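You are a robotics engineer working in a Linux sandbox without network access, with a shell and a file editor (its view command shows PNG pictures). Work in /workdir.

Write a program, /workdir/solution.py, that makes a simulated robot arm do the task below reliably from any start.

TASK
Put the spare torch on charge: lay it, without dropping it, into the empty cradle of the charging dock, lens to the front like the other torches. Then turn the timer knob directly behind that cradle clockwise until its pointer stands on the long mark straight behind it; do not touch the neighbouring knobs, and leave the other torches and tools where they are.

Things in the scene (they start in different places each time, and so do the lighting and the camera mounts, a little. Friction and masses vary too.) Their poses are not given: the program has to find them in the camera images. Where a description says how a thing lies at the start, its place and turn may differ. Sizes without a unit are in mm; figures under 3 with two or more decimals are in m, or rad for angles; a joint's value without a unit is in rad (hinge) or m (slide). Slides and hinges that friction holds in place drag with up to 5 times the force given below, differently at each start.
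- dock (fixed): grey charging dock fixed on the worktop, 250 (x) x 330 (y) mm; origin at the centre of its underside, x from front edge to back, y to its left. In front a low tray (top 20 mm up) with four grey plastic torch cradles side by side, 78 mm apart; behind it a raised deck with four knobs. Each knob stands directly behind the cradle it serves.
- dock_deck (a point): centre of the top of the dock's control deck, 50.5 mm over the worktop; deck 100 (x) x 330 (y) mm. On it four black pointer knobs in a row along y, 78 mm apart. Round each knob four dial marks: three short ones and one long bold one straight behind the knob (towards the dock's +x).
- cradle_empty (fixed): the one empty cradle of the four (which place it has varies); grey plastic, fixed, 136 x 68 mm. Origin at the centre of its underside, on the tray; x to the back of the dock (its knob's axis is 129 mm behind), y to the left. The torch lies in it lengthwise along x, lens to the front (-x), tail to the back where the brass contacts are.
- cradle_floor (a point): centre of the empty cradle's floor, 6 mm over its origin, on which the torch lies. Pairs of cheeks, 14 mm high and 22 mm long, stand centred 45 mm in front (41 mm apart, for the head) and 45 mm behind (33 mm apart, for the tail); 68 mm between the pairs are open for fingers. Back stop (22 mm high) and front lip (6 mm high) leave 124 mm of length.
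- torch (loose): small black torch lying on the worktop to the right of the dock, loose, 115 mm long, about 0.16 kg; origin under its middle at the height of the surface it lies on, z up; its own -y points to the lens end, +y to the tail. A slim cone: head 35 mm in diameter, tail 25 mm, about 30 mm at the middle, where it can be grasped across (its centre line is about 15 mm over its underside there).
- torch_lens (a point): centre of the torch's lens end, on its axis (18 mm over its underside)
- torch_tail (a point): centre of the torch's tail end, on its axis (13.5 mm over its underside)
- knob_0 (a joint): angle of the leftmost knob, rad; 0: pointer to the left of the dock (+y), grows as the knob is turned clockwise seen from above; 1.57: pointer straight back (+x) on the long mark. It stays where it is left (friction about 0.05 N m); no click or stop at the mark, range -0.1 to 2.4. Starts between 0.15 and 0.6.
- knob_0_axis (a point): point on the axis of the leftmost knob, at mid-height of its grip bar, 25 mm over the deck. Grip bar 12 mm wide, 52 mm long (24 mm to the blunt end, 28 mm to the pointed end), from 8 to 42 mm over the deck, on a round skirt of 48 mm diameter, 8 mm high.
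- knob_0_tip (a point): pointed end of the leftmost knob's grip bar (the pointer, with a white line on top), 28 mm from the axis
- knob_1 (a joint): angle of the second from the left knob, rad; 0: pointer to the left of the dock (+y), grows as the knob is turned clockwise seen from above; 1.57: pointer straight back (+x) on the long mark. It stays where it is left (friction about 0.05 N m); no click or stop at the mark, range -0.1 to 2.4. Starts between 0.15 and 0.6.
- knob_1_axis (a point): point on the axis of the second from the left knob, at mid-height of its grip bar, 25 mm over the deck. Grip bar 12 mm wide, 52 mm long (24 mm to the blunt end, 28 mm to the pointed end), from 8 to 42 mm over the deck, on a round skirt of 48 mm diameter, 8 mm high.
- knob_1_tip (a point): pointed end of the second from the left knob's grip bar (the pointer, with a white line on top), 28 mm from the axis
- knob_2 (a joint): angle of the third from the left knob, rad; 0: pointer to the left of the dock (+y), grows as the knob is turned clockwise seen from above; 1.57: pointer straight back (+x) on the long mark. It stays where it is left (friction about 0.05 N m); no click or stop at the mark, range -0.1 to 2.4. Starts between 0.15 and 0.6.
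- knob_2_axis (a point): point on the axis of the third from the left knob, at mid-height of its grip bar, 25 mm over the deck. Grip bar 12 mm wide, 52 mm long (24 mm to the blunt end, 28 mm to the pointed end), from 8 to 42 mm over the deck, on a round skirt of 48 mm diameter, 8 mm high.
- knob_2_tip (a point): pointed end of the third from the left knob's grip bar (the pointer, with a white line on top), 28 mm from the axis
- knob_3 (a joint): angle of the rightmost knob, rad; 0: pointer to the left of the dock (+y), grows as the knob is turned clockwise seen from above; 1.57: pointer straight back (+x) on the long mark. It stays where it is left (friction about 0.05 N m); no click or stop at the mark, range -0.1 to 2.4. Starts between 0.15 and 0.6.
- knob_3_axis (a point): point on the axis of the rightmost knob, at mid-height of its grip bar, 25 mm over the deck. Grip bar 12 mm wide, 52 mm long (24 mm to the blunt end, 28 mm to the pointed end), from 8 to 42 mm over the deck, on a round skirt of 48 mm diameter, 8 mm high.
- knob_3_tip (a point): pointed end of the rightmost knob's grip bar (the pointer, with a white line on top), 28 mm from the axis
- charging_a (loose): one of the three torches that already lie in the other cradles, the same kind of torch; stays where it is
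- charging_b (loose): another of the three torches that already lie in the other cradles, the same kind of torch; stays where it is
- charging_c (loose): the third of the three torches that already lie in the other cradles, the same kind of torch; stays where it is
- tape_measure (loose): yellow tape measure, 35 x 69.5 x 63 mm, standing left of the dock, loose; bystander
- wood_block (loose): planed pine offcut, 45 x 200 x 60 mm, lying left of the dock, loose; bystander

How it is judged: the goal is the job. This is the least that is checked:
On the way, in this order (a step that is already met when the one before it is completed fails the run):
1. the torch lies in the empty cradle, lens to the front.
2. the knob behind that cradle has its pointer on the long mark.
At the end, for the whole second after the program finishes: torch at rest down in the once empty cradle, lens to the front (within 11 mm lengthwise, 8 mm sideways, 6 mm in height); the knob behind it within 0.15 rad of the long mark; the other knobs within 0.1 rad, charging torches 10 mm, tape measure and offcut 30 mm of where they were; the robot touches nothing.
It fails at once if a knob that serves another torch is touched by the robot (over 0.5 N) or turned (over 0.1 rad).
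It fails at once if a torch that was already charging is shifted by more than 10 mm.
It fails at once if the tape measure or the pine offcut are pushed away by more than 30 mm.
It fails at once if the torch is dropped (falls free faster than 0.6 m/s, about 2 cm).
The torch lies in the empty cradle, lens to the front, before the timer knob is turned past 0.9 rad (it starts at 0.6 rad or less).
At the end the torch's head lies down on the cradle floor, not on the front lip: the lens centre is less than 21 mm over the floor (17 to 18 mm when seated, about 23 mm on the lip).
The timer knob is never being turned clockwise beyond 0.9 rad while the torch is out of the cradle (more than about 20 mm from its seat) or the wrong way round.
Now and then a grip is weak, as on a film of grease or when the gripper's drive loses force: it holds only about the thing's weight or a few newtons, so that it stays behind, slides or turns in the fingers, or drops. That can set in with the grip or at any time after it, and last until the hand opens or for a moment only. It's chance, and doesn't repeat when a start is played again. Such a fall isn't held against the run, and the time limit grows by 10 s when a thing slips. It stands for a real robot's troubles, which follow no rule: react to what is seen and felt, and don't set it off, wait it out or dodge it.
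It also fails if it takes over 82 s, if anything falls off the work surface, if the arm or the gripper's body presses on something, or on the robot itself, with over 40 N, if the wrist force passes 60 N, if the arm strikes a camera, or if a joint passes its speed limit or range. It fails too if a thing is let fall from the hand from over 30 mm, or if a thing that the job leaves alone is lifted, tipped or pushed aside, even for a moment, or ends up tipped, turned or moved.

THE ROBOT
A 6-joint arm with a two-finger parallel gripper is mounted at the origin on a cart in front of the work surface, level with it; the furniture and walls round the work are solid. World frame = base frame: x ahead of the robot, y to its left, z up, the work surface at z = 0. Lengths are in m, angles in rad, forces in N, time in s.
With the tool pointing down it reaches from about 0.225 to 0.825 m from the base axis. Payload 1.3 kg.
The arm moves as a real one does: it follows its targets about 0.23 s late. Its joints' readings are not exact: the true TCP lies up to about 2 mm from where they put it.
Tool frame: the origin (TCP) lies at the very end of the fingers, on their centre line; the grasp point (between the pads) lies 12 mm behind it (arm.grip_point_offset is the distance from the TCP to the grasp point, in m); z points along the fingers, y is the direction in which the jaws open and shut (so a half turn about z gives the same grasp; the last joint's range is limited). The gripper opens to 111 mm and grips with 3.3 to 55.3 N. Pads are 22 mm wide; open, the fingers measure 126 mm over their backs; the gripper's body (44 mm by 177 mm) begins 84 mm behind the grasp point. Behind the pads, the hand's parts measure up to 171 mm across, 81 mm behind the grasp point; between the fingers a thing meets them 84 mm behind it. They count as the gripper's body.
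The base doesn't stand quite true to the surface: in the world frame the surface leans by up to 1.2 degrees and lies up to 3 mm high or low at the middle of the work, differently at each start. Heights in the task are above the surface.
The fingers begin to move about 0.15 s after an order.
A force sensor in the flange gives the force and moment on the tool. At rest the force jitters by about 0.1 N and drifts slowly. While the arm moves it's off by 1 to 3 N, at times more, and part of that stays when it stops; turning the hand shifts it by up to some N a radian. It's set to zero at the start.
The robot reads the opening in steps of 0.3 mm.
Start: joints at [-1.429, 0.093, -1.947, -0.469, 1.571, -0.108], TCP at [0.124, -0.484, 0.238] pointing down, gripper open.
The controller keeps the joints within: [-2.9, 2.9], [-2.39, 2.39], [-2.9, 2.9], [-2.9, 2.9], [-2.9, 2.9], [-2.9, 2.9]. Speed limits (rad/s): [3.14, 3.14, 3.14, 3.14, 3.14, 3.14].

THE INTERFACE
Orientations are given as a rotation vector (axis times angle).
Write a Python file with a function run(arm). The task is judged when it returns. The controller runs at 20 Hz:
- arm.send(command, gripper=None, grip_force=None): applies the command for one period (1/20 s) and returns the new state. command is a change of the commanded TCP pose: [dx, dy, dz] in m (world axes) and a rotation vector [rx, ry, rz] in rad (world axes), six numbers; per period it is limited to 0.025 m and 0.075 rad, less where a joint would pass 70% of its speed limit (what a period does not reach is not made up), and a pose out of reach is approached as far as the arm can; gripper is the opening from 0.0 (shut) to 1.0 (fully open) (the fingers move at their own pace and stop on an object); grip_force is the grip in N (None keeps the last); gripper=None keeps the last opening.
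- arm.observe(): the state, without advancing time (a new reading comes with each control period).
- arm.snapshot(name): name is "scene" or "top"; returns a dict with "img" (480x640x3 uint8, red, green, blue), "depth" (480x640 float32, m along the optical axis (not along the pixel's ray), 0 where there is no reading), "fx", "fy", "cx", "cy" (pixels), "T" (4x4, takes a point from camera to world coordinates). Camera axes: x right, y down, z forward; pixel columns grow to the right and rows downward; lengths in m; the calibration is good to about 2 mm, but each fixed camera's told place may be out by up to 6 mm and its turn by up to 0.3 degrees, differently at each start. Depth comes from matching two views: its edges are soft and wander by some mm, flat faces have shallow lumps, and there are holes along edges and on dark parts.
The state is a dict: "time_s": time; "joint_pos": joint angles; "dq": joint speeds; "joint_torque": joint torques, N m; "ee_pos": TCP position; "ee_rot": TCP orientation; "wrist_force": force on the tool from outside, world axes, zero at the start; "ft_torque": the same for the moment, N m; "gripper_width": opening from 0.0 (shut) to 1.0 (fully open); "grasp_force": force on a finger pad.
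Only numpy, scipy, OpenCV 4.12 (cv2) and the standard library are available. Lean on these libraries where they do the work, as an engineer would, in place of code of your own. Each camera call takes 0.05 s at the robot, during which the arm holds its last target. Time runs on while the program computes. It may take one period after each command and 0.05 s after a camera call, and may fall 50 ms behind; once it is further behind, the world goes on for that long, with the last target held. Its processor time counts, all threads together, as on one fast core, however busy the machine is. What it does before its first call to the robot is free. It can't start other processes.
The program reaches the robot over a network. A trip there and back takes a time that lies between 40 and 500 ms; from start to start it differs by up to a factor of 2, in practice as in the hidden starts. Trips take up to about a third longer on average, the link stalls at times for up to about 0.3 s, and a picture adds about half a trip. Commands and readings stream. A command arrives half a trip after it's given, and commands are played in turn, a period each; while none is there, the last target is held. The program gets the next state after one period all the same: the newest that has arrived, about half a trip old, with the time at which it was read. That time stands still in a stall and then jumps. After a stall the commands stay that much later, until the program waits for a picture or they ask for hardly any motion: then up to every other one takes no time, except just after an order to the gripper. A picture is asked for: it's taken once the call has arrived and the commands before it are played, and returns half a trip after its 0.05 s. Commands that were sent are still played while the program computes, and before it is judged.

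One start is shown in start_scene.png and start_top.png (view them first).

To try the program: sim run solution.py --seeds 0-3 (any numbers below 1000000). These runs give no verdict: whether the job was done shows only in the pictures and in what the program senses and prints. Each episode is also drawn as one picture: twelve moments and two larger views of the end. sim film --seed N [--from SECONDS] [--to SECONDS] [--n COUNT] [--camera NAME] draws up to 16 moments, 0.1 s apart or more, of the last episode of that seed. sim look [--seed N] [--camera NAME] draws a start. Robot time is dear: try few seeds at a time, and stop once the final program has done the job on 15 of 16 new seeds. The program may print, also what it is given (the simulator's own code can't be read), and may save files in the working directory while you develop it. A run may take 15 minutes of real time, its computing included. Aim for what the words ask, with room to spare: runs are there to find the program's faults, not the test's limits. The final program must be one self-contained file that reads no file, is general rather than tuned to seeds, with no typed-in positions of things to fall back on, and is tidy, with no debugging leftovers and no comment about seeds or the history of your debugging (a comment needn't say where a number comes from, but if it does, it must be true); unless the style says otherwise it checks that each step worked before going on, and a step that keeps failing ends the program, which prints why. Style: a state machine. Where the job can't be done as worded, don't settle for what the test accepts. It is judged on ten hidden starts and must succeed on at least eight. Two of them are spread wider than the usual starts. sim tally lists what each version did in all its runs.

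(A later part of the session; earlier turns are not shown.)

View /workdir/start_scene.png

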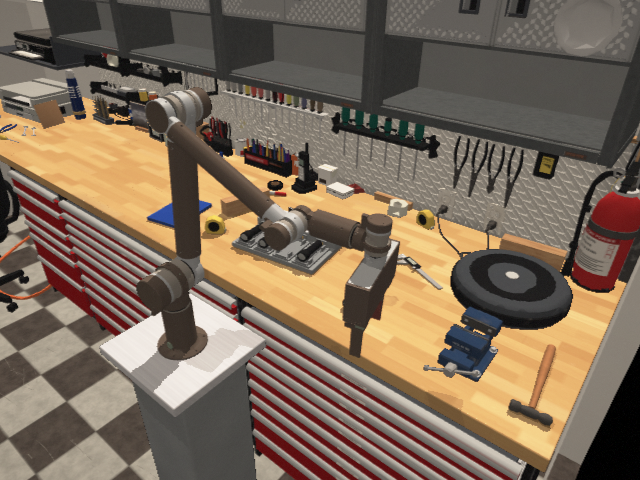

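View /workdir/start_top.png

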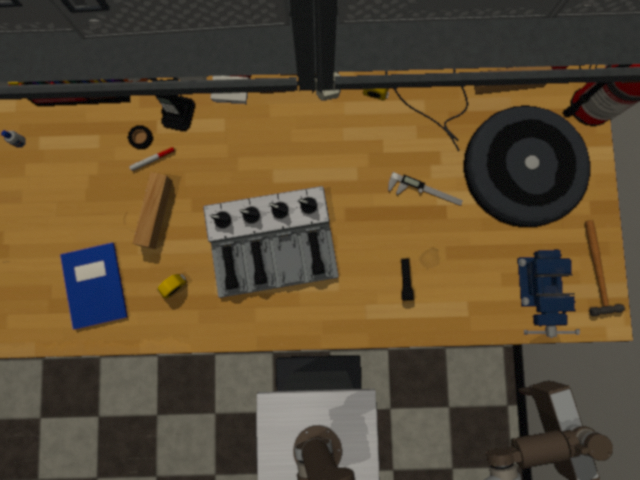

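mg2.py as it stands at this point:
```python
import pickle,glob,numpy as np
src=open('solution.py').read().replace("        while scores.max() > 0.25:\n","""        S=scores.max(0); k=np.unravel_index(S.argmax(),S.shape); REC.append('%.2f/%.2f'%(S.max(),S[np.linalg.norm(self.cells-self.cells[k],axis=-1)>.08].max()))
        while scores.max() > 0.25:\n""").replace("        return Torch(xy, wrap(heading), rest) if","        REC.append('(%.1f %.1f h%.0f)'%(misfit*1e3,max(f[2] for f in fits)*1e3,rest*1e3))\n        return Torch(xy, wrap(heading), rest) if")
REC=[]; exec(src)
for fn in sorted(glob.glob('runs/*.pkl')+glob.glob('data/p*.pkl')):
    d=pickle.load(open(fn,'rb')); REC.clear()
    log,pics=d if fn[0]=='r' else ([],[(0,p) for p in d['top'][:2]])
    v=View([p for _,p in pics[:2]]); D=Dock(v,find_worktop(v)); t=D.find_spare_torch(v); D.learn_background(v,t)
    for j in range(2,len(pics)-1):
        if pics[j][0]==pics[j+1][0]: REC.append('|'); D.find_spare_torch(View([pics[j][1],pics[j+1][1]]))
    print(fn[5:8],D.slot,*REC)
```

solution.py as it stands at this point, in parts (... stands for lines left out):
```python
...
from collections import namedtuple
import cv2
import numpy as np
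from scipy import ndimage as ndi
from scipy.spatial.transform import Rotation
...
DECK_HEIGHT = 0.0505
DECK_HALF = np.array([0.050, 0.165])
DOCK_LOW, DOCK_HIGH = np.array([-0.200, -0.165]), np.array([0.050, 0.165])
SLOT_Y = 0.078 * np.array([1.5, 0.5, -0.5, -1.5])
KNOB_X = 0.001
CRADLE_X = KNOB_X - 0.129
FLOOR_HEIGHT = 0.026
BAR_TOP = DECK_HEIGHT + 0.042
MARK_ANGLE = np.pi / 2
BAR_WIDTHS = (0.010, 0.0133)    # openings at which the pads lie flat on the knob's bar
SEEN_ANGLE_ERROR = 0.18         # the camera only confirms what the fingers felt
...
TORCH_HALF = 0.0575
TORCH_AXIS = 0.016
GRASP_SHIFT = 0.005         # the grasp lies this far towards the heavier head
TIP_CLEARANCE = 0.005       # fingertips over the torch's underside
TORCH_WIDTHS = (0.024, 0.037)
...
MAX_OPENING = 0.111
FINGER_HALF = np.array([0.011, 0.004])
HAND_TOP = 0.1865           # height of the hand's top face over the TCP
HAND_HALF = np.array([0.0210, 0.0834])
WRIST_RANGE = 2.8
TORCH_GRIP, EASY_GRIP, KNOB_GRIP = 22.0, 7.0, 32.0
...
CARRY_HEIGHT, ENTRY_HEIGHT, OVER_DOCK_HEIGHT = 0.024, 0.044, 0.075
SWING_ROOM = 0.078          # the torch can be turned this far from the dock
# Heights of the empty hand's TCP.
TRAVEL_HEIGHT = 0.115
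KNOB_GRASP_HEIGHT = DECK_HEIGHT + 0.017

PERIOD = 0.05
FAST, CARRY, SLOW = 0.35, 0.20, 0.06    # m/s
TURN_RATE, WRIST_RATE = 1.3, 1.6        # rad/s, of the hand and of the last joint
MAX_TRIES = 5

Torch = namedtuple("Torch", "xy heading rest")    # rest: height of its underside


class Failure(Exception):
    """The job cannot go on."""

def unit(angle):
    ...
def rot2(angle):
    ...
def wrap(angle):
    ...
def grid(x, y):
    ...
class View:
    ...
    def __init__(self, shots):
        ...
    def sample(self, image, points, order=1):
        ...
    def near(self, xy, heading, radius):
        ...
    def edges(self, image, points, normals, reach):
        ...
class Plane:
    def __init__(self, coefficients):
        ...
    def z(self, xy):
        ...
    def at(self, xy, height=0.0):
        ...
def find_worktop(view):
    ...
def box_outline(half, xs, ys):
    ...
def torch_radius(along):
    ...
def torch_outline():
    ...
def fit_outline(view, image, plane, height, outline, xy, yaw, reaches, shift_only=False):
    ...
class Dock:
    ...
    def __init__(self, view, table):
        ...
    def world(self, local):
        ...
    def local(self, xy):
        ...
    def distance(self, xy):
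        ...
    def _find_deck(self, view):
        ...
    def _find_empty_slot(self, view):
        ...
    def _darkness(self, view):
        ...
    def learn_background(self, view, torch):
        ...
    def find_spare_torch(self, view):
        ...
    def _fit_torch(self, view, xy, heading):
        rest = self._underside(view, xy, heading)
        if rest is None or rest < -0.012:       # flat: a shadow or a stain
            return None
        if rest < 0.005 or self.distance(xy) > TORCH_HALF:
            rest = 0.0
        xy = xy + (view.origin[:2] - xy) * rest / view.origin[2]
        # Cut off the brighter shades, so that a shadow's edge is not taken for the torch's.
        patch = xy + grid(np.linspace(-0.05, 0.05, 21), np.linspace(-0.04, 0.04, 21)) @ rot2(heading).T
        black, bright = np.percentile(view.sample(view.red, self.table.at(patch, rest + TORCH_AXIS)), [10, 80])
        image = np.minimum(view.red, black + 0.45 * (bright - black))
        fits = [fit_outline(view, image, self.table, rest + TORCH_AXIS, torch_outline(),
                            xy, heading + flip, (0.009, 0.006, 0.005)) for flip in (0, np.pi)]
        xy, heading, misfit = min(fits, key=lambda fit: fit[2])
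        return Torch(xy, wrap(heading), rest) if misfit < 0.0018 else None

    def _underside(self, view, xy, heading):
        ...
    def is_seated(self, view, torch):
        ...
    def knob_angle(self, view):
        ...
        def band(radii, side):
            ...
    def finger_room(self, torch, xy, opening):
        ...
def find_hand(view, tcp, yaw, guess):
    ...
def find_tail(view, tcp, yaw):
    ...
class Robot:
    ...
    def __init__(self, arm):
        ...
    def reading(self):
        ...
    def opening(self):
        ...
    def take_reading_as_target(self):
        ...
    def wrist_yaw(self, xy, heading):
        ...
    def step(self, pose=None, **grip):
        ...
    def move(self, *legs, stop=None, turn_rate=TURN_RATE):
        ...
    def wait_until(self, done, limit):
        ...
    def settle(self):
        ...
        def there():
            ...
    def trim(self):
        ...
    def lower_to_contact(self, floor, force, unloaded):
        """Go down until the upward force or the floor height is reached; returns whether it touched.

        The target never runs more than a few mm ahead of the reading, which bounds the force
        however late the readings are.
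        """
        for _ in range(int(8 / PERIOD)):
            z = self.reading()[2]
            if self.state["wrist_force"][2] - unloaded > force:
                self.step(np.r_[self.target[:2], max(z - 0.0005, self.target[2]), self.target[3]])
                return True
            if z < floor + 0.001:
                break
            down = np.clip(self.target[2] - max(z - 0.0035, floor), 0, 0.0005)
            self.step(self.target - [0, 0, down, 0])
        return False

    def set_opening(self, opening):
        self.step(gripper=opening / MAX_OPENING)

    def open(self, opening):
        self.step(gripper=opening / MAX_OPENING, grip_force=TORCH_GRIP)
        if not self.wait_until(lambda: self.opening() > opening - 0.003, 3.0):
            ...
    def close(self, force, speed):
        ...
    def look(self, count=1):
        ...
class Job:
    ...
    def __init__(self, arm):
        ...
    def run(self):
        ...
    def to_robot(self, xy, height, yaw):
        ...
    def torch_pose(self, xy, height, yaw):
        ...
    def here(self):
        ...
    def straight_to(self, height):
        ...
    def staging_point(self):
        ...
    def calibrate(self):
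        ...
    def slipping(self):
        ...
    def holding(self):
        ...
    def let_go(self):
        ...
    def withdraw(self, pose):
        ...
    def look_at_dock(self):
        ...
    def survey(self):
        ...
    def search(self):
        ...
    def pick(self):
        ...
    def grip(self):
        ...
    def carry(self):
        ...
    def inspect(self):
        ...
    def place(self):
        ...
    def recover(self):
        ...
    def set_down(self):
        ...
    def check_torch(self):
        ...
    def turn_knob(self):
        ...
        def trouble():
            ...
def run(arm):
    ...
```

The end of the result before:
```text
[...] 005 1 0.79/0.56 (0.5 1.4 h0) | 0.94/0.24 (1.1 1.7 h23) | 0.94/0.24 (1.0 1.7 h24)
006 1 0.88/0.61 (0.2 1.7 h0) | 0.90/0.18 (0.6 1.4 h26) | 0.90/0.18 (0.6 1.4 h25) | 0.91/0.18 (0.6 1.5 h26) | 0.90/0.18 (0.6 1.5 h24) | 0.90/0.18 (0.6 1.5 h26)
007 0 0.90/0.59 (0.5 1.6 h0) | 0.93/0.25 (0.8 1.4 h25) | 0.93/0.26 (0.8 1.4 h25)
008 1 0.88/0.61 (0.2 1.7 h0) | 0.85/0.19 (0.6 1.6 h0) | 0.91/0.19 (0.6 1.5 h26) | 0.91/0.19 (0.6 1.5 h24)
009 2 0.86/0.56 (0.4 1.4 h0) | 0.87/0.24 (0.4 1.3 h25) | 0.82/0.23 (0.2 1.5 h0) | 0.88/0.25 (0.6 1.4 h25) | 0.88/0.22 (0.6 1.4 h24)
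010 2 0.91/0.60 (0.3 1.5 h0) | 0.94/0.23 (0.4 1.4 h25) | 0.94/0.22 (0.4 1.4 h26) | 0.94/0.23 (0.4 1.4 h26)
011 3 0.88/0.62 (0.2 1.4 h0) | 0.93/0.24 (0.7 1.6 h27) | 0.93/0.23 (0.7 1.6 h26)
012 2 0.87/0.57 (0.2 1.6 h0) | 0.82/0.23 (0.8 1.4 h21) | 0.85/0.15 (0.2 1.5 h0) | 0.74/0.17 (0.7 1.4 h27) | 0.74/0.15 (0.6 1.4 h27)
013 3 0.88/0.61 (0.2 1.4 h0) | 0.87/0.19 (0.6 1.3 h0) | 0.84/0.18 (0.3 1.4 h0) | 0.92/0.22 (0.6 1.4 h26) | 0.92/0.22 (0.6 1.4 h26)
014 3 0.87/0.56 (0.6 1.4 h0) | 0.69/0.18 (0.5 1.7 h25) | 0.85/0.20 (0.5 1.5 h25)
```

```bash
cd /workdir; python3 - <<'E'
s=open('solution.py').read()
a="""        return Torch(xy, wrap(heading), rest) if misfit"""
s=s.replace(a,"""        if rest:
            rest = self._underside(view, xy, heading) or rest
"""+a)
open('solution.py','w').write(s)
E
sed -i 's/"        return Torch(xy, wrap(heading), rest) if"/"        return Torch(xy, wrap(heading), rest) if"/' mg2.py; python3 mg2.py | tail -15 | cut -c1-90
sim run solution.py --seeds 200-207 | tee b2.txt | grep -v -E " s  (survey|inspect|pick|grip|carry|place|check_torch|turn_knob)|printed"
```

```text
000 2 0.81/0.57 (0.5 1.3 h0) | 0.93/0.21 (0.6 1.6 h26) | 0.93/0.21 (0.5 1.6 h25)
001 0 0.88/0.59 (0.4 1.7 h0) | 0.89/0.22 (0.7 1.4 h25) | 0.89/0.22 (0.7 1.4 h26)
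002 3 0.88/0.62 (0.2 1.4 h0) | 0.93/0.23 (0.7 1.6 h28) | 0.93/0.23 (0.7 1.6 h28)
003 1 0.84/0.59 (0.3 1.4 h0) | 0.92/0.24 (0.8 1.6 h25) | 0.92/0.24 (0.8 1.5 h25)
004 2 0.86/0.56 (0.4 1.4 h0) | 0.87/0.30 (0.6 1.4 h26) | 0.87/0.29 (0.6 1.4 h26) | 0.87/0.
005 1 0.79/0.56 (0.5 1.4 h0) | 0.94/0.24 (1.1 1.7 h26) | 0.94/0.24 (1.0 1.7 h27)
006 1 0.88/0.61 (0.2 1.7 h0) | 0.90/0.18 (0.6 1.4 h26) | 0.90/0.18 (0.6 1.4 h25) | 0.91/0.
007 0 0.90/0.59 (0.5 1.6 h0) | 0.93/0.25 (0.8 1.4 h26) | 0.93/0.26 (0.8 1.4 h26)
008 1 0.88/0.61 (0.2 1.7 h0) | 0.85/0.19 (0.6 1.6 h0) | 0.91/0.19 (0.6 1.5 h27) | 0.91/0.1
009 2 0.86/0.56 (0.4 1.4 h0) | 0.87/0.24 (0.4 1.3 h26) | 0.82/0.23 (0.2 1.5 h0) | 0.88/0.2
010 2 0.91/0.60 (0.3 1.5 h0) | 0.94/0.23 (0.4 1.4 h25) | 0.94/0.22 (0.4 1.4 h26) | 0.94/0.
011 3 0.88/0.62 (0.2 1.4 h0) | 0.93/0.24 (0.7 1.6 h28) | 0.93/0.23 (0.7 1.6 h27)
012 2 0.87/0.57 (0.2 1.6 h0) | 0.82/0.23 (0.8 1.4 h21) | 0.85/0.15 (0.2 1.5 h0) | 0.74/0.1
013 3 0.88/0.61 (0.2 1.4 h0) | 0.87/0.19 (0.6 1.3 h0) | 0.84/0.18 (0.3 1.4 h0) | 0.92/0.22
014 3 0.87/0.56 (0.6 1.4 h0) | 0.69/0.18 (0.5 1.7 h25) | 0.85/0.20 (0.5 1.5 h26)
seed 200: ran (40.72 s, 0.22 s of it while the program computed)
  peaks (forces smoothed over 0.04 s; joint_speed as a share of its limit): {'wrist_N': 10.82, 'joint_speed': 0.4}
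    touch at +0.3 mm over the seat
    torch +4.0 mm along, +0.8 mm across, +0.1 mm over its seat, turned +0.01 rad
    knob 2 seen at 0.34 rad
    torch +3.7 mm along, +0.8 mm across, +1.4 mm over its seat, turned +0.01 rad
    knob 2 seen at 1.53 rad
    done: the torch is on charge and its timer is set
seed 201: ran (60.44 s, 0.27 s of it while the program computed)
  peaks (forces smoothed over 0.04 s; joint_speed as a share of its limit): {'wrist_N': 14.23, 'joint_speed': 0.53}
    the grip is weak
     14.1 s  set_down
     18.9 s  search
    torch -93.4 mm along, -297.7 mm across, -26.0 mm over its seat, turned +0.88 rad
    touch at -0.1 mm over the seat
    torch +3.7 mm along, +1.2 mm across, +0.6 mm over its seat, turned -0.00 rad
    knob 1 seen at 0.25 rad
    torch +3.6 mm along, +1.2 mm across, +1.9 mm over its seat, turned -0.00 rad
    knob 1 seen at 1.66 rad
    done: the torch is on charge and its timer is set
seed 202: ran (36.64 s, 0.23 s of it while the program computed)
  peaks (forces smoothed over 0.04 s; joint_speed as a share of its limit): {'wrist_N': 9.42, 'joint_speed': 0.53}
    touch at +0.3 mm over the seat
    torch +2.4 mm along, +0.3 mm across, +0.2 mm over its seat, turned -0.03 rad
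    knob 3 seen at 0.57 rad
    torch +2.5 mm along, +0.4 mm across, -0.3 mm over its seat, turned -0.03 rad
    knob 3 seen at 1.53 rad
    done: the torch is on charge and its timer is set
seed 203: ran (40.33 s, 0.21 s of it while the program computed)
  peaks (forces smoothed over 0.04 s; joint_speed as a share of its limit): {'wrist_N': 7.47, 'joint_speed': 0.46}
    touch at -0.7 mm over the seat
    torch +2.3 mm along, +3.0 mm across, +1.4 mm over its seat, turned -0.03 rad
    knob 0 seen at 0.57 rad
    torch +2.3 mm along, +3.0 mm across, +1.4 mm over its seat, turned -0.03 rad
    knob 0 seen at 1.55 rad
    done: the torch is on charge and its timer is set
seed 204: ran (37.86 s, 0.23 s of it while the program computed)
  peaks (forces smoothed over 0.04 s; joint_speed as a share of its limit): {'wrist_N': 10.48, 'joint_speed': 0.4}
    touch at -1.1 mm over the seat
    torch +2.3 mm along, +0.0 mm across, -0.7 mm over its seat, turned -0.02 rad
    knob 2 seen at 0.37 rad
    torch +2.3 mm along, -0.0 mm across, +0.0 mm over its seat, turned -0.02 rad
    knob 2 seen at 1.54 rad
    done: the torch is on charge and its timer is set
seed 205: ran (40.28 s, 0.23 s of it while the program computed)
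  peaks (forces smoothed over 0.04 s; joint_speed as a share of its limit): {'wrist_N': 7.42, 'joint_speed': 0.36}
    touch at -0.4 mm over the seat
    torch +3.4 mm along, +1.5 mm across, -0.6 mm over its seat, turned +0.01 rad
    knob 1 seen at 0.63 rad
    torch +3.4 mm along, +1.4 mm across, -1.1 mm over its seat, turned +0.01 rad
    knob 1 seen at 1.62 rad
    done: the torch is on charge and its timer is set
seed 206: ran (37.83 s, 0.23 s of it while the program computed)
  peaks (forces smoothed over 0.04 s; joint_speed as a share of its limit): {'wrist_N': 11.91, 'joint_speed': 0.36}
    touch at +2.6 mm over the seat
    torch +2.5 mm along, +0.5 mm across, +0.2 mm over its seat, turned -0.01 rad
    knob 3 seen at 0.52 rad
    torch +2.4 mm along, +0.5 mm across, +0.4 mm over its seat, turned -0.01 rad
    knob 3 seen at 1.53 rad
    done: the torch is on charge and its timer is set
seed 207: ran (62.02 s, 0.28 s of it while the program computed)
  peaks (forces smoothed over 0.04 s; joint_speed as a share of its limit): {'wrist_N': 14.93, 'joint_speed': 0.56}
     13.0 s  set_down
     22.7 s  search
    torch +25.9 mm along, -198.1 mm across, -26.0 mm over its seat, turned +1.26 rad
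    touch at +0.3 mm over the seat
    torch +3.9 mm along, +2.4 mm across, -1.6 mm over its seat, turned -0.02 rad
    knob 2 seen at 0.55 rad
    torch +3.8 mm along, +2.3 mm across, -1.7 mm over its seat, turned -0.02 rad
    knob 2 seen at 1.60 rad
    done: the torch is on charge and its timer is set
seed 200 drawn, picture: /workdir/pics/film_42_200.png
seed 201 drawn, picture: /workdir/pics/film_42_201.png
seed 202 drawn, picture: /workdir/pics/film_42_202.png
seed 203 drawn, picture: /workdir/pics/film_42_203.png
seed 204 drawn, picture: /workdir/pics/film_42_204.png
seed 205 drawn, picture: /workdir/pics/film_42_205.png
seed 206 drawn, picture: /workdir/pics/film_42_206.png
seed 207 drawn, picture: /workdir/pics/film_42_207.png
8 run
```

```bash
cd /workdir; sim film --seed 207 --from 12 --to 24 --n 8 --camera scene
```

View /workdir/pics/film_42_207.png

```text
picture: /workdir/pics/part_1_207.png
```

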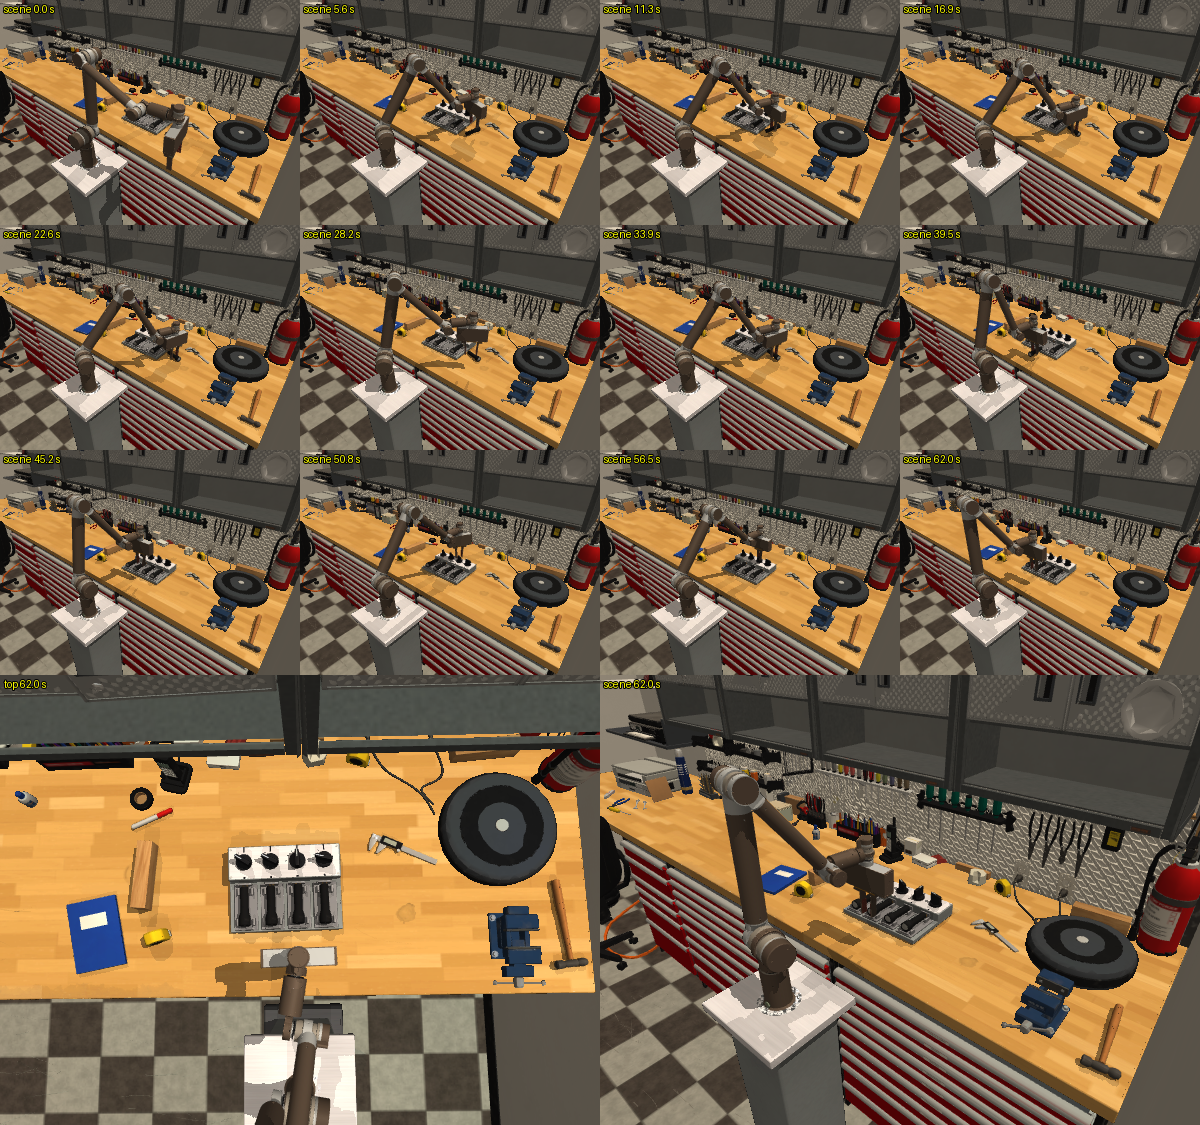

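```bash
cd /workdir; python3 - <<'E'
s=open('solution.py').read()
a=s.index("        for _ in range(int(8 / PERIOD)):"); b=s.index("    def set_opening")
s=s[:a]+'''        heights = []
        while True:
            z = self.reading()[2]
            heights.append(z)
            stuck = len(heights) > STUCK_PERIODS and heights[-STUCK_PERIODS] - z < 0.0005
            if stuck or self.state["wrist_force"][2] - unloaded > force:
                self.step(np.r_[self.target[:2], max(z - 0.0005, self.target[2]), self.target[3]])
                return True
            if z < floor + 0.001:
                return False
            down = np.clip(self.target[2] - max(z - 0.0035, floor), 0, 0.0005)
            self.step(self.target - [0, 0, down, 0])

'''+s[b:]
s=s.replace("MAX_TRIES = 5\n","STUCK_PERIODS = 36                      # longer than the slowest link takes to show a move\nMAX_TRIES = 5\n")
s=s.replace("Go down until the upward force or the floor height is reached; returns whether it touched.","Go down until something holds the hand up or the floor height is reached; returns whether it touched.")
open('solution.py','w').write(s)
E
python3 -m pyflakes solution.py; sim run solution.py --seeds 300-307 | tee b3.txt | grep -v -E " s  (survey|inspect|pick|grip|carry|place|check_torch|turn_knob)|printed|drawn"
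```

```text
seed 300: ran (40.73 s, 0.24 s of it while the program computed)
  peaks (forces smoothed over 0.04 s; joint_speed as a share of its limit): {'wrist_N': 9.41, 'joint_speed': 0.54}
    touch at +0.3 mm over the seat
    torch +2.8 mm along, +2.2 mm across, +2.7 mm over its seat, turned +0.01 rad
    knob 1 seen at 0.42 rad
    torch +2.9 mm along, +2.3 mm across, +2.1 mm over its seat, turned +0.01 rad
    knob 1 seen at 1.61 rad
    done: the torch is on charge and its timer is set
seed 301: ran (39.96 s, 0.24 s of it while the program computed)
  peaks (forces smoothed over 0.04 s; joint_speed as a share of its limit): {'wrist_N': 7.71, 'joint_speed': 0.46}
    touch at +0.6 mm over the seat
    torch +3.4 mm along, -0.8 mm across, -0.3 mm over its seat, turned -0.02 rad
    knob 0 seen at 0.34 rad
    torch +3.3 mm along, -0.8 mm across, +0.8 mm over its seat, turned -0.02 rad
    knob 0 seen at 1.58 rad
    done: the torch is on charge and its timer is set
seed 302: ran (43.88 s, 0.27 s of it while the program computed)
  peaks (forces smoothed over 0.04 s; joint_speed as a share of its limit): {'wrist_N': 8.79, 'joint_speed': 0.47}
    touch at +0.8 mm over the seat
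    torch +4.2 mm along, +2.5 mm across, +0.3 mm over its seat, turned -0.00 rad
    knob 0 seen at 0.23 rad
    torch +4.3 mm along, +2.5 mm across, -0.7 mm over its seat, turned -0.00 rad
    knob 0 seen at 1.63 rad
    done: the torch is on charge and its timer is set
seed 303: ran (41.28 s, 0.28 s of it while the program computed)
  peaks (forces smoothed over 0.04 s; joint_speed as a share of its limit): {'wrist_N': 11.73, 'joint_speed': 0.54}
    touch at -0.5 mm over the seat
    torch +3.1 mm along, +2.4 mm across, -1.1 mm over its seat, turned +0.01 rad
    knob 0 seen at 0.20 rad
    torch +3.0 mm along, +2.3 mm across, -0.9 mm over its seat, turned +0.01 rad
    knob 0 seen at 1.60 rad
    done: the torch is on charge and its timer is set
seed 304: ran (41.26 s, 0.26 s of it while the program computed)
  peaks (forces smoothed over 0.04 s; joint_speed as a share of its limit): {'wrist_N': 10.09, 'joint_speed': 0.44}
    touch at +0.6 mm over the seat
    torch +3.4 mm along, +2.1 mm across, -0.0 mm over its seat, turned -0.01 rad
    knob 2 seen at 0.43 rad
    torch +3.7 mm along, +2.2 mm across, -0.3 mm over its seat, turned -0.01 rad
    knob 2 seen at 1.64 rad
    done: the torch is on charge and its timer is set
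seed 305: ran (42.73 s, 0.27 s of it while the program computed)
  peaks (forces smoothed over 0.04 s; joint_speed as a share of its limit): {'wrist_N': 8.91, 'joint_speed': 0.52}
    touch at -0.6 mm over the seat
    torch +3.4 mm along, +0.9 mm across, +2.1 mm over its seat, turned +0.01 rad
    knob 2 seen at 0.52 rad
    torch +3.3 mm along, +1.0 mm across, +1.8 mm over its seat, turned +0.01 rad
    knob 2 seen at 1.61 rad
    done: the torch is on charge and its timer is set
seed 306: ran (42.43 s, 0.23 s of it while the program computed)
  peaks (forces smoothed over 0.04 s; joint_speed as a share of its limit): {'wrist_N': 13.62, 'joint_speed': 0.45}
    touch at +0.1 mm over the seat
    torch +1.2 mm along, +1.0 mm across, +1.4 mm over its seat, turned +0.00 rad
    knob 1 seen at 0.26 rad
    torch +0.8 mm along, +1.2 mm across, +1.2 mm over its seat, turned +0.00 rad
    knob 1 seen at 1.62 rad
    done: the torch is on charge and its timer is set
seed 307: ran (41.21 s, 0.25 s of it while the program computed)
  peaks (forces smoothed over 0.04 s; joint_speed as a share of its limit): {'wrist_N': 12.38, 'joint_speed': 0.39}
    touch at -1.0 mm over the seat
    torch +3.6 mm along, +0.8 mm across, -0.5 mm over its seat, turned -0.01 rad
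    knob 1 seen at 0.33 rad
    torch +3.6 mm along, +1.0 mm across, +0.1 mm over its seat, turned -0.01 rad
    knob 1 seen at 1.62 rad
    done: the torch is on charge and its timer is set
8 run
```

```bash
cd /workdir; sim run solution.py --seeds 308-315 | tee b4.txt | grep -v -E " s  (survey|inspect|pick|grip|carry|place|check_torch|turn_knob)|printed|drawn"; sim tally; python3 - <<'E'
import cv2,numpy as np,re
fs=re.findall(r'picture: (\S+)',open('b3.txt').read()+open('b4.txt').read()); T=[]
for f in fs:
    im=cv2.resize(cv2.imread(f)[810:970,130:370],None,fx=2,fy=2,interpolation=cv2.INTER_CUBIC); cv2.putText(im,f[-7:-4],(5,20),0,.7,(0,0,255),2); T.append(im)
cv2.imwrite('v.png',np.vstack([np.hstack(T[i:i+4]) for i in range(0,16,4)]))
E
```

View /workdir/v.png

```text
seed 308: ran (43.87 s, 0.24 s of it while the program computed)
  peaks (forces smoothed over 0.04 s; joint_speed as a share of its limit): {'wrist_N': 7.31, 'joint_speed': 0.48}
    touch at +0.6 mm over the seat
    torch +4.0 mm along, +1.6 mm across, +2.0 mm over its seat, turned +0.00 rad
    knob 0 seen at 0.14 rad
    torch +4.1 mm along, +1.6 mm across, +1.5 mm over its seat, turned +0.00 rad
    knob 0 seen at 1.63 rad
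    done: the torch is on charge and its timer is set
seed 309: ran (37.93 s, 0.18 s of it while the program computed)
  peaks (forces smoothed over 0.04 s; joint_speed as a share of its limit): {'wrist_N': 10.45, 'joint_speed': 0.43}
    touch at -0.8 mm over the seat
    torch +4.1 mm along, +1.4 mm across, -0.5 mm over its seat, turned -0.00 rad
    knob 1 seen at 0.44 rad
    torch +4.2 mm along, +1.4 mm across, -0.8 mm over its seat, turned -0.00 rad
    knob 1 seen at 1.57 rad
    done: the torch is on charge and its timer is set
seed 310: ran (36.88 s, 0.21 s of it while the program computed)
  peaks (forces smoothed over 0.04 s; joint_speed as a share of its limit): {'wrist_N': 7.8, 'joint_speed': 0.36}
    touch at +0.5 mm over the seat
    torch +2.9 mm along, -0.0 mm across, +0.0 mm over its seat, turned -0.02 rad
    knob 3 seen at 0.27 rad
    torch +3.0 mm along, -0.1 mm across, -0.5 mm over its seat, turned -0.02 rad
    knob 3 seen at 1.50 rad
    done: the torch is on charge and its timer is set
seed 311: ran (61.76 s, 0.23 s of it while the program computed)
  peaks (forces smoothed over 0.04 s; joint_speed as a share of its limit): {'wrist_N': 7.29, 'joint_speed': 0.56}
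     12.5 s  set_down
     18.5 s  search
    torch +32.3 mm along, -540.2 mm across, -26.0 mm over its seat, turned +1.17 rad
    touch at -0.7 mm over the seat
    torch +2.8 mm along, +4.2 mm across, -0.3 mm over its seat, turned -0.02 rad
    knob 0 seen at 0.14 rad
    torch +2.8 mm along, +4.1 mm across, +0.1 mm over its seat, turned -0.03 rad
    knob 0 seen at 1.60 rad
    done: the torch is on charge and its timer is set
seed 312: ran (41.96 s, 0.23 s of it while the program computed)
  peaks (forces smoothed over 0.04 s; joint_speed as a share of its limit): {'wrist_N': 7.93, 'joint_speed': 0.47}
    touch at -0.3 mm over the seat
    torch +2.0 mm along, +2.7 mm across, -0.1 mm over its seat, turned -0.00 rad
    knob 0 seen at 0.50 rad
    torch +2.0 mm along, +2.7 mm across, -0.0 mm over its seat, turned -0.00 rad
    knob 0 seen at 1.50 rad
    done: the torch is on charge and its timer is set
seed 313: ran (40.23 s, 0.17 s of it while the program computed)
  peaks (forces smoothed over 0.04 s; joint_speed as a share of its limit): {'wrist_N': 12.95, 'joint_speed': 0.38}
    touch at -0.4 mm over the seat
    torch +3.3 mm along, +0.5 mm across, -0.6 mm over its seat, turned +0.00 rad
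    knob 3 seen at 0.19 rad
    torch +3.8 mm along, +0.4 mm across, -1.1 mm over its seat, turned +0.00 rad
    knob 3 seen at 1.51 rad
    done: the torch is on charge and its timer is set
seed 314: ran (40.67 s, 0.24 s of it while the program computed)
  peaks (forces smoothed over 0.04 s; joint_speed as a share of its limit): {'wrist_N': 17.2, 'joint_speed': 0.5}
    touch at -0.8 mm over the seat
    torch +2.4 mm along, +0.6 mm across, +0.8 mm over its seat, turned +0.00 rad
    knob 1 seen at 0.18 rad
    torch +2.5 mm along, +0.6 mm across, +1.4 mm over its seat, turned +0.00 rad
    knob 1 seen at 1.54 rad
    done: the torch is on charge and its timer is set
seed 315: ran (38.37 s, 0.23 s of it while the program computed)
  peaks (forces smoothed over 0.04 s; joint_speed as a share of its limit): {'wrist_N': 14.54, 'joint_speed': 0.42}
    touch at +3.5 mm over the seat
    torch -1.2 mm along, +0.0 mm across, +0.5 mm over its seat, turned -0.04 rad
    knob 3 seen at 0.25 rad
    torch -1.2 mm along, -0.0 mm across, -0.2 mm over its seat, turned -0.04 rad
    knob 3 seen at 1.62 rad
    done: the torch is on charge and its timer is set
8 run
versions 1-2: 11 runs
version 3, dev.py: 2 runs, on seeds 0-1; peak wrist force 8 N, highest fall 0 mm, largest shift of a thing to be left alone 1 mm
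version 4, dev.py: 6 runs, on seeds 2-7; peak wrist force 10 N, highest fall 0 mm, largest shift of a thing to be left alone 1 mm
version 5, dev.py: 1 runs, on seeds 2; peak wrist force 8 N, highest fall 13 mm, largest shift of a thing to be left alone 1 mm
version 6, dev.py: 1 runs, on seeds 3; peak wrist force 16 N, highest fall 4 mm, largest shift of a thing to be left alone 1 mm
version 7, dev.py: 1 runs, on seeds 10; peak wrist force 10 N, highest fall 0 mm, largest shift of a thing to be left alone 1 mm
version 8, dev.py: 1 runs, on seeds 5; peak wrist force 11 N, highest fall 0 mm, largest shift of a thing to be left alone 1 mm
version 9, dev.py: 1 runs, on seeds 11; peak wrist force 18 N, highest fall 4 mm, largest shift of a thing to be left alone 1 mm
version 10, dev.py: 1 runs, on seeds 12; peak wrist force 9 N, highest fall 29 mm, largest shift of a thing to be left alone 1 mm
version 11, solution.py: 8 runs, on seeds 100-107; peak wrist force 18 N, highest fall 0 mm, largest shift of a thing to be left alone 1 mm
version 12, dev.py: 1 runs, on seeds 106; peak wrist force 10 N, highest fall 0 mm, largest shift of a thing to be left alone 1 mm
version 13, solution.py: 8 runs, on seeds 200-207; peak wrist force 15 N, highest fall 0 mm, largest shift of a thing to be left alone 1 mm
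version 14, solution.py as it stands: 16 runs, on seeds 300-315; peak wrist force 17 N, highest fall 0 mm, largest shift of a thing to be left alone 1 mm
```

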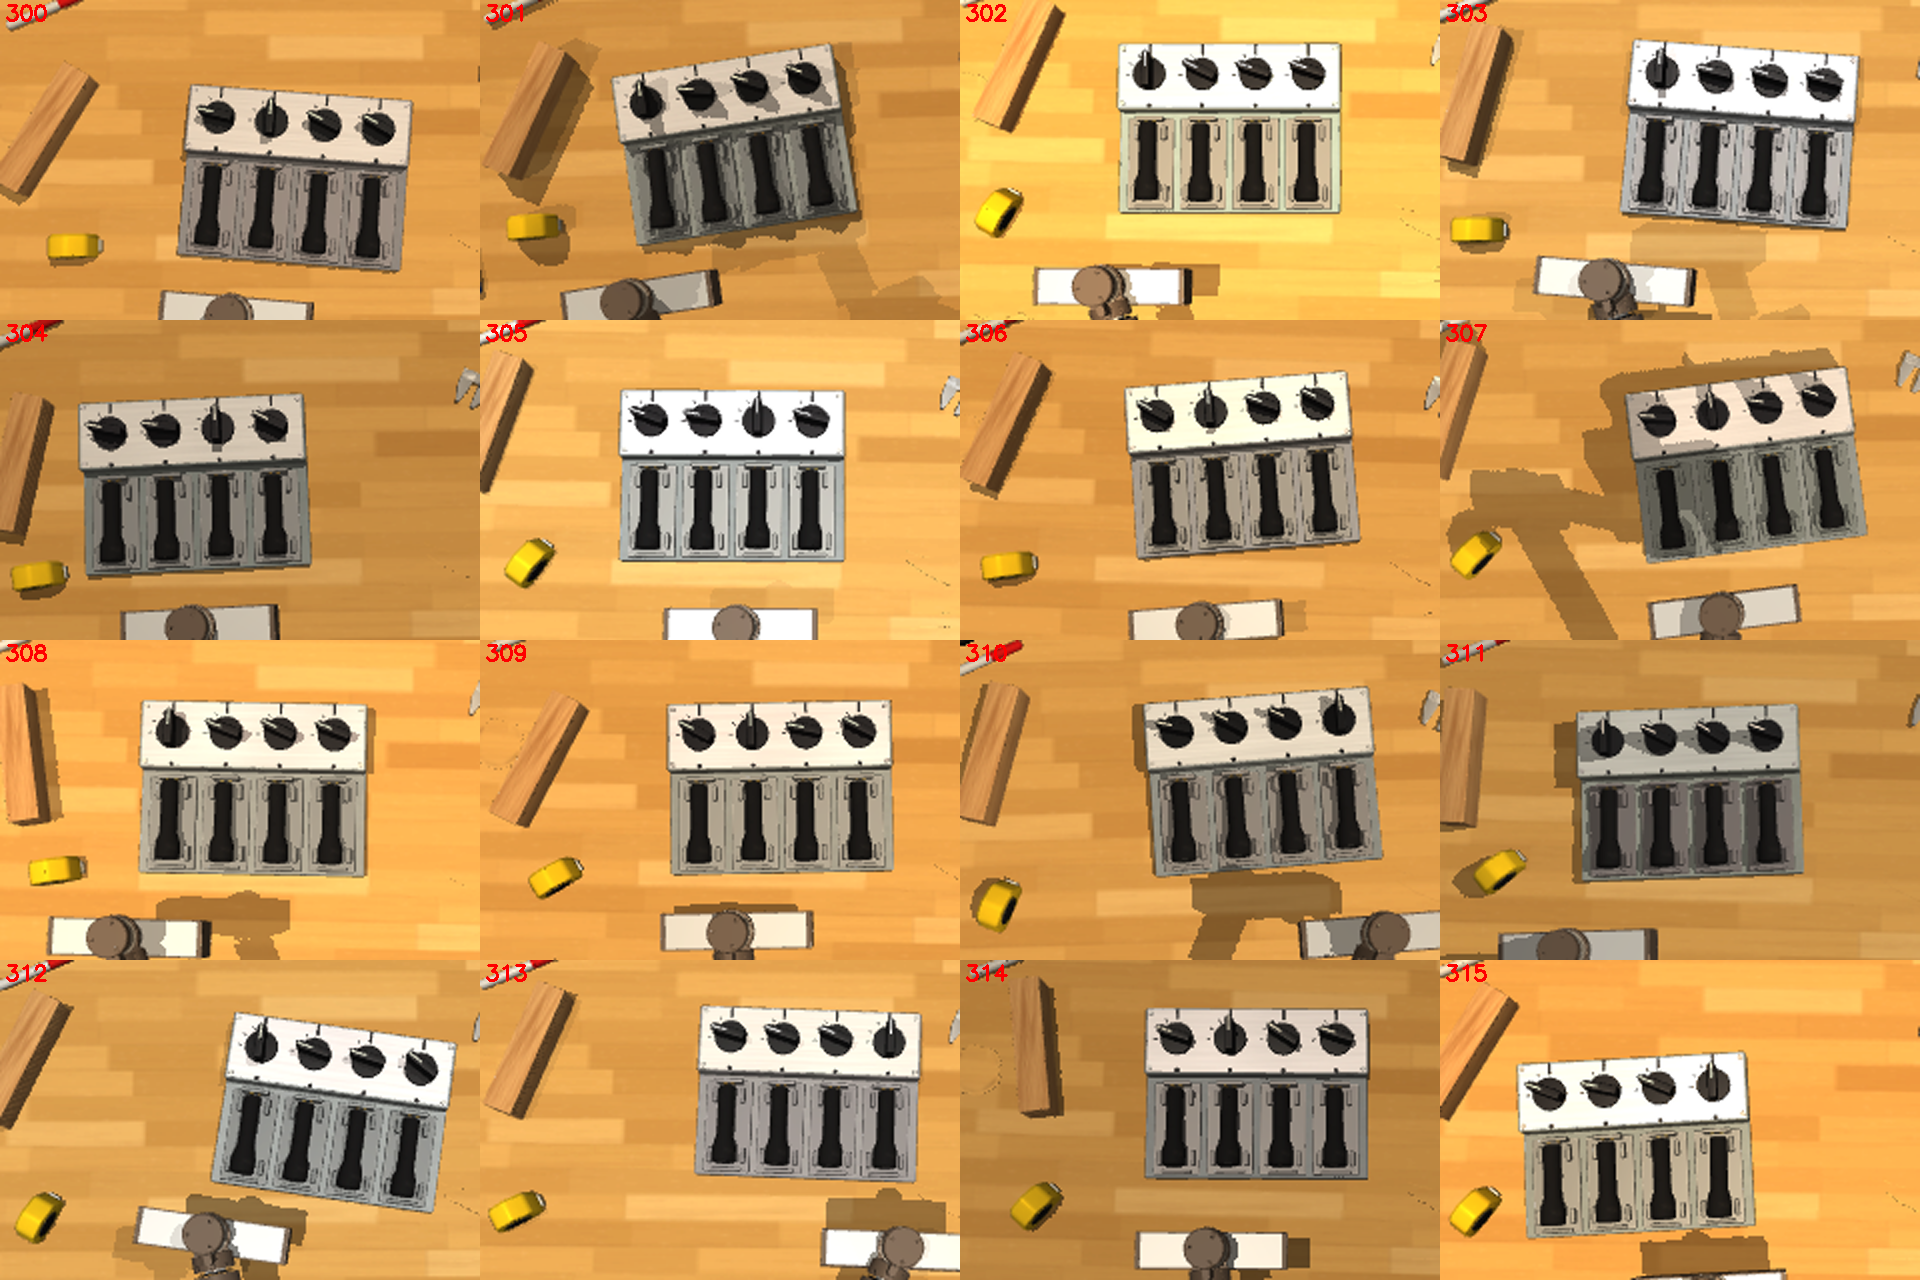

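```bash
cd /workdir; python3 - <<'E'
import cv2,numpy as np,re
fs=re.findall(r'picture: (\S+)',open('b4.txt').read())
T=[]
for f in (fs[7],fs[5]):
    im=cv2.imread(f); T.append(np.hstack([cv2.resize(im[850:950,170:350],None,fx=5,fy=5,interpolation=cv2.INTER_CUBIC),cv2.resize(im[860:960,810:990],None,fx=5,fy=5,interpolation=cv2.INTER_CUBIC)]))
cv2.imwrite('v.png',np.vstack(T))
E
grep -n -i -E "seed|debug|open\(['\"]|pickle" solution.py; wc -l solution.py
```

View /workdir/v.png

```text
756 solution.py
```

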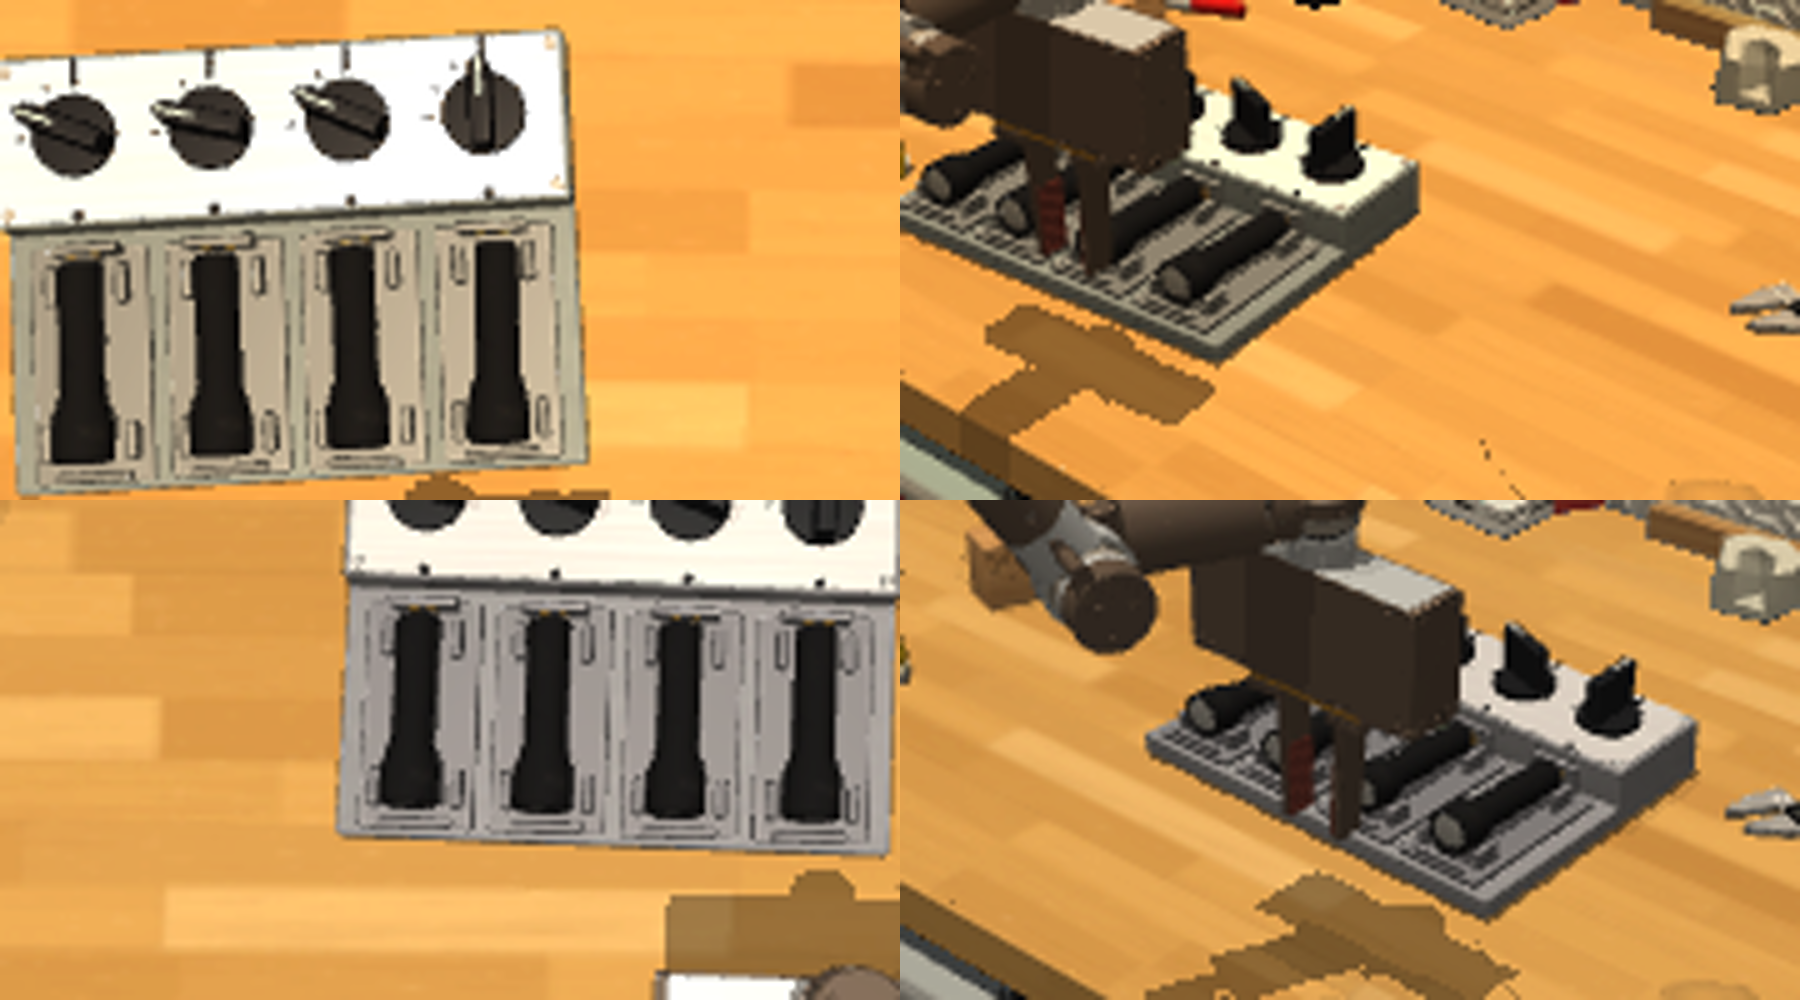

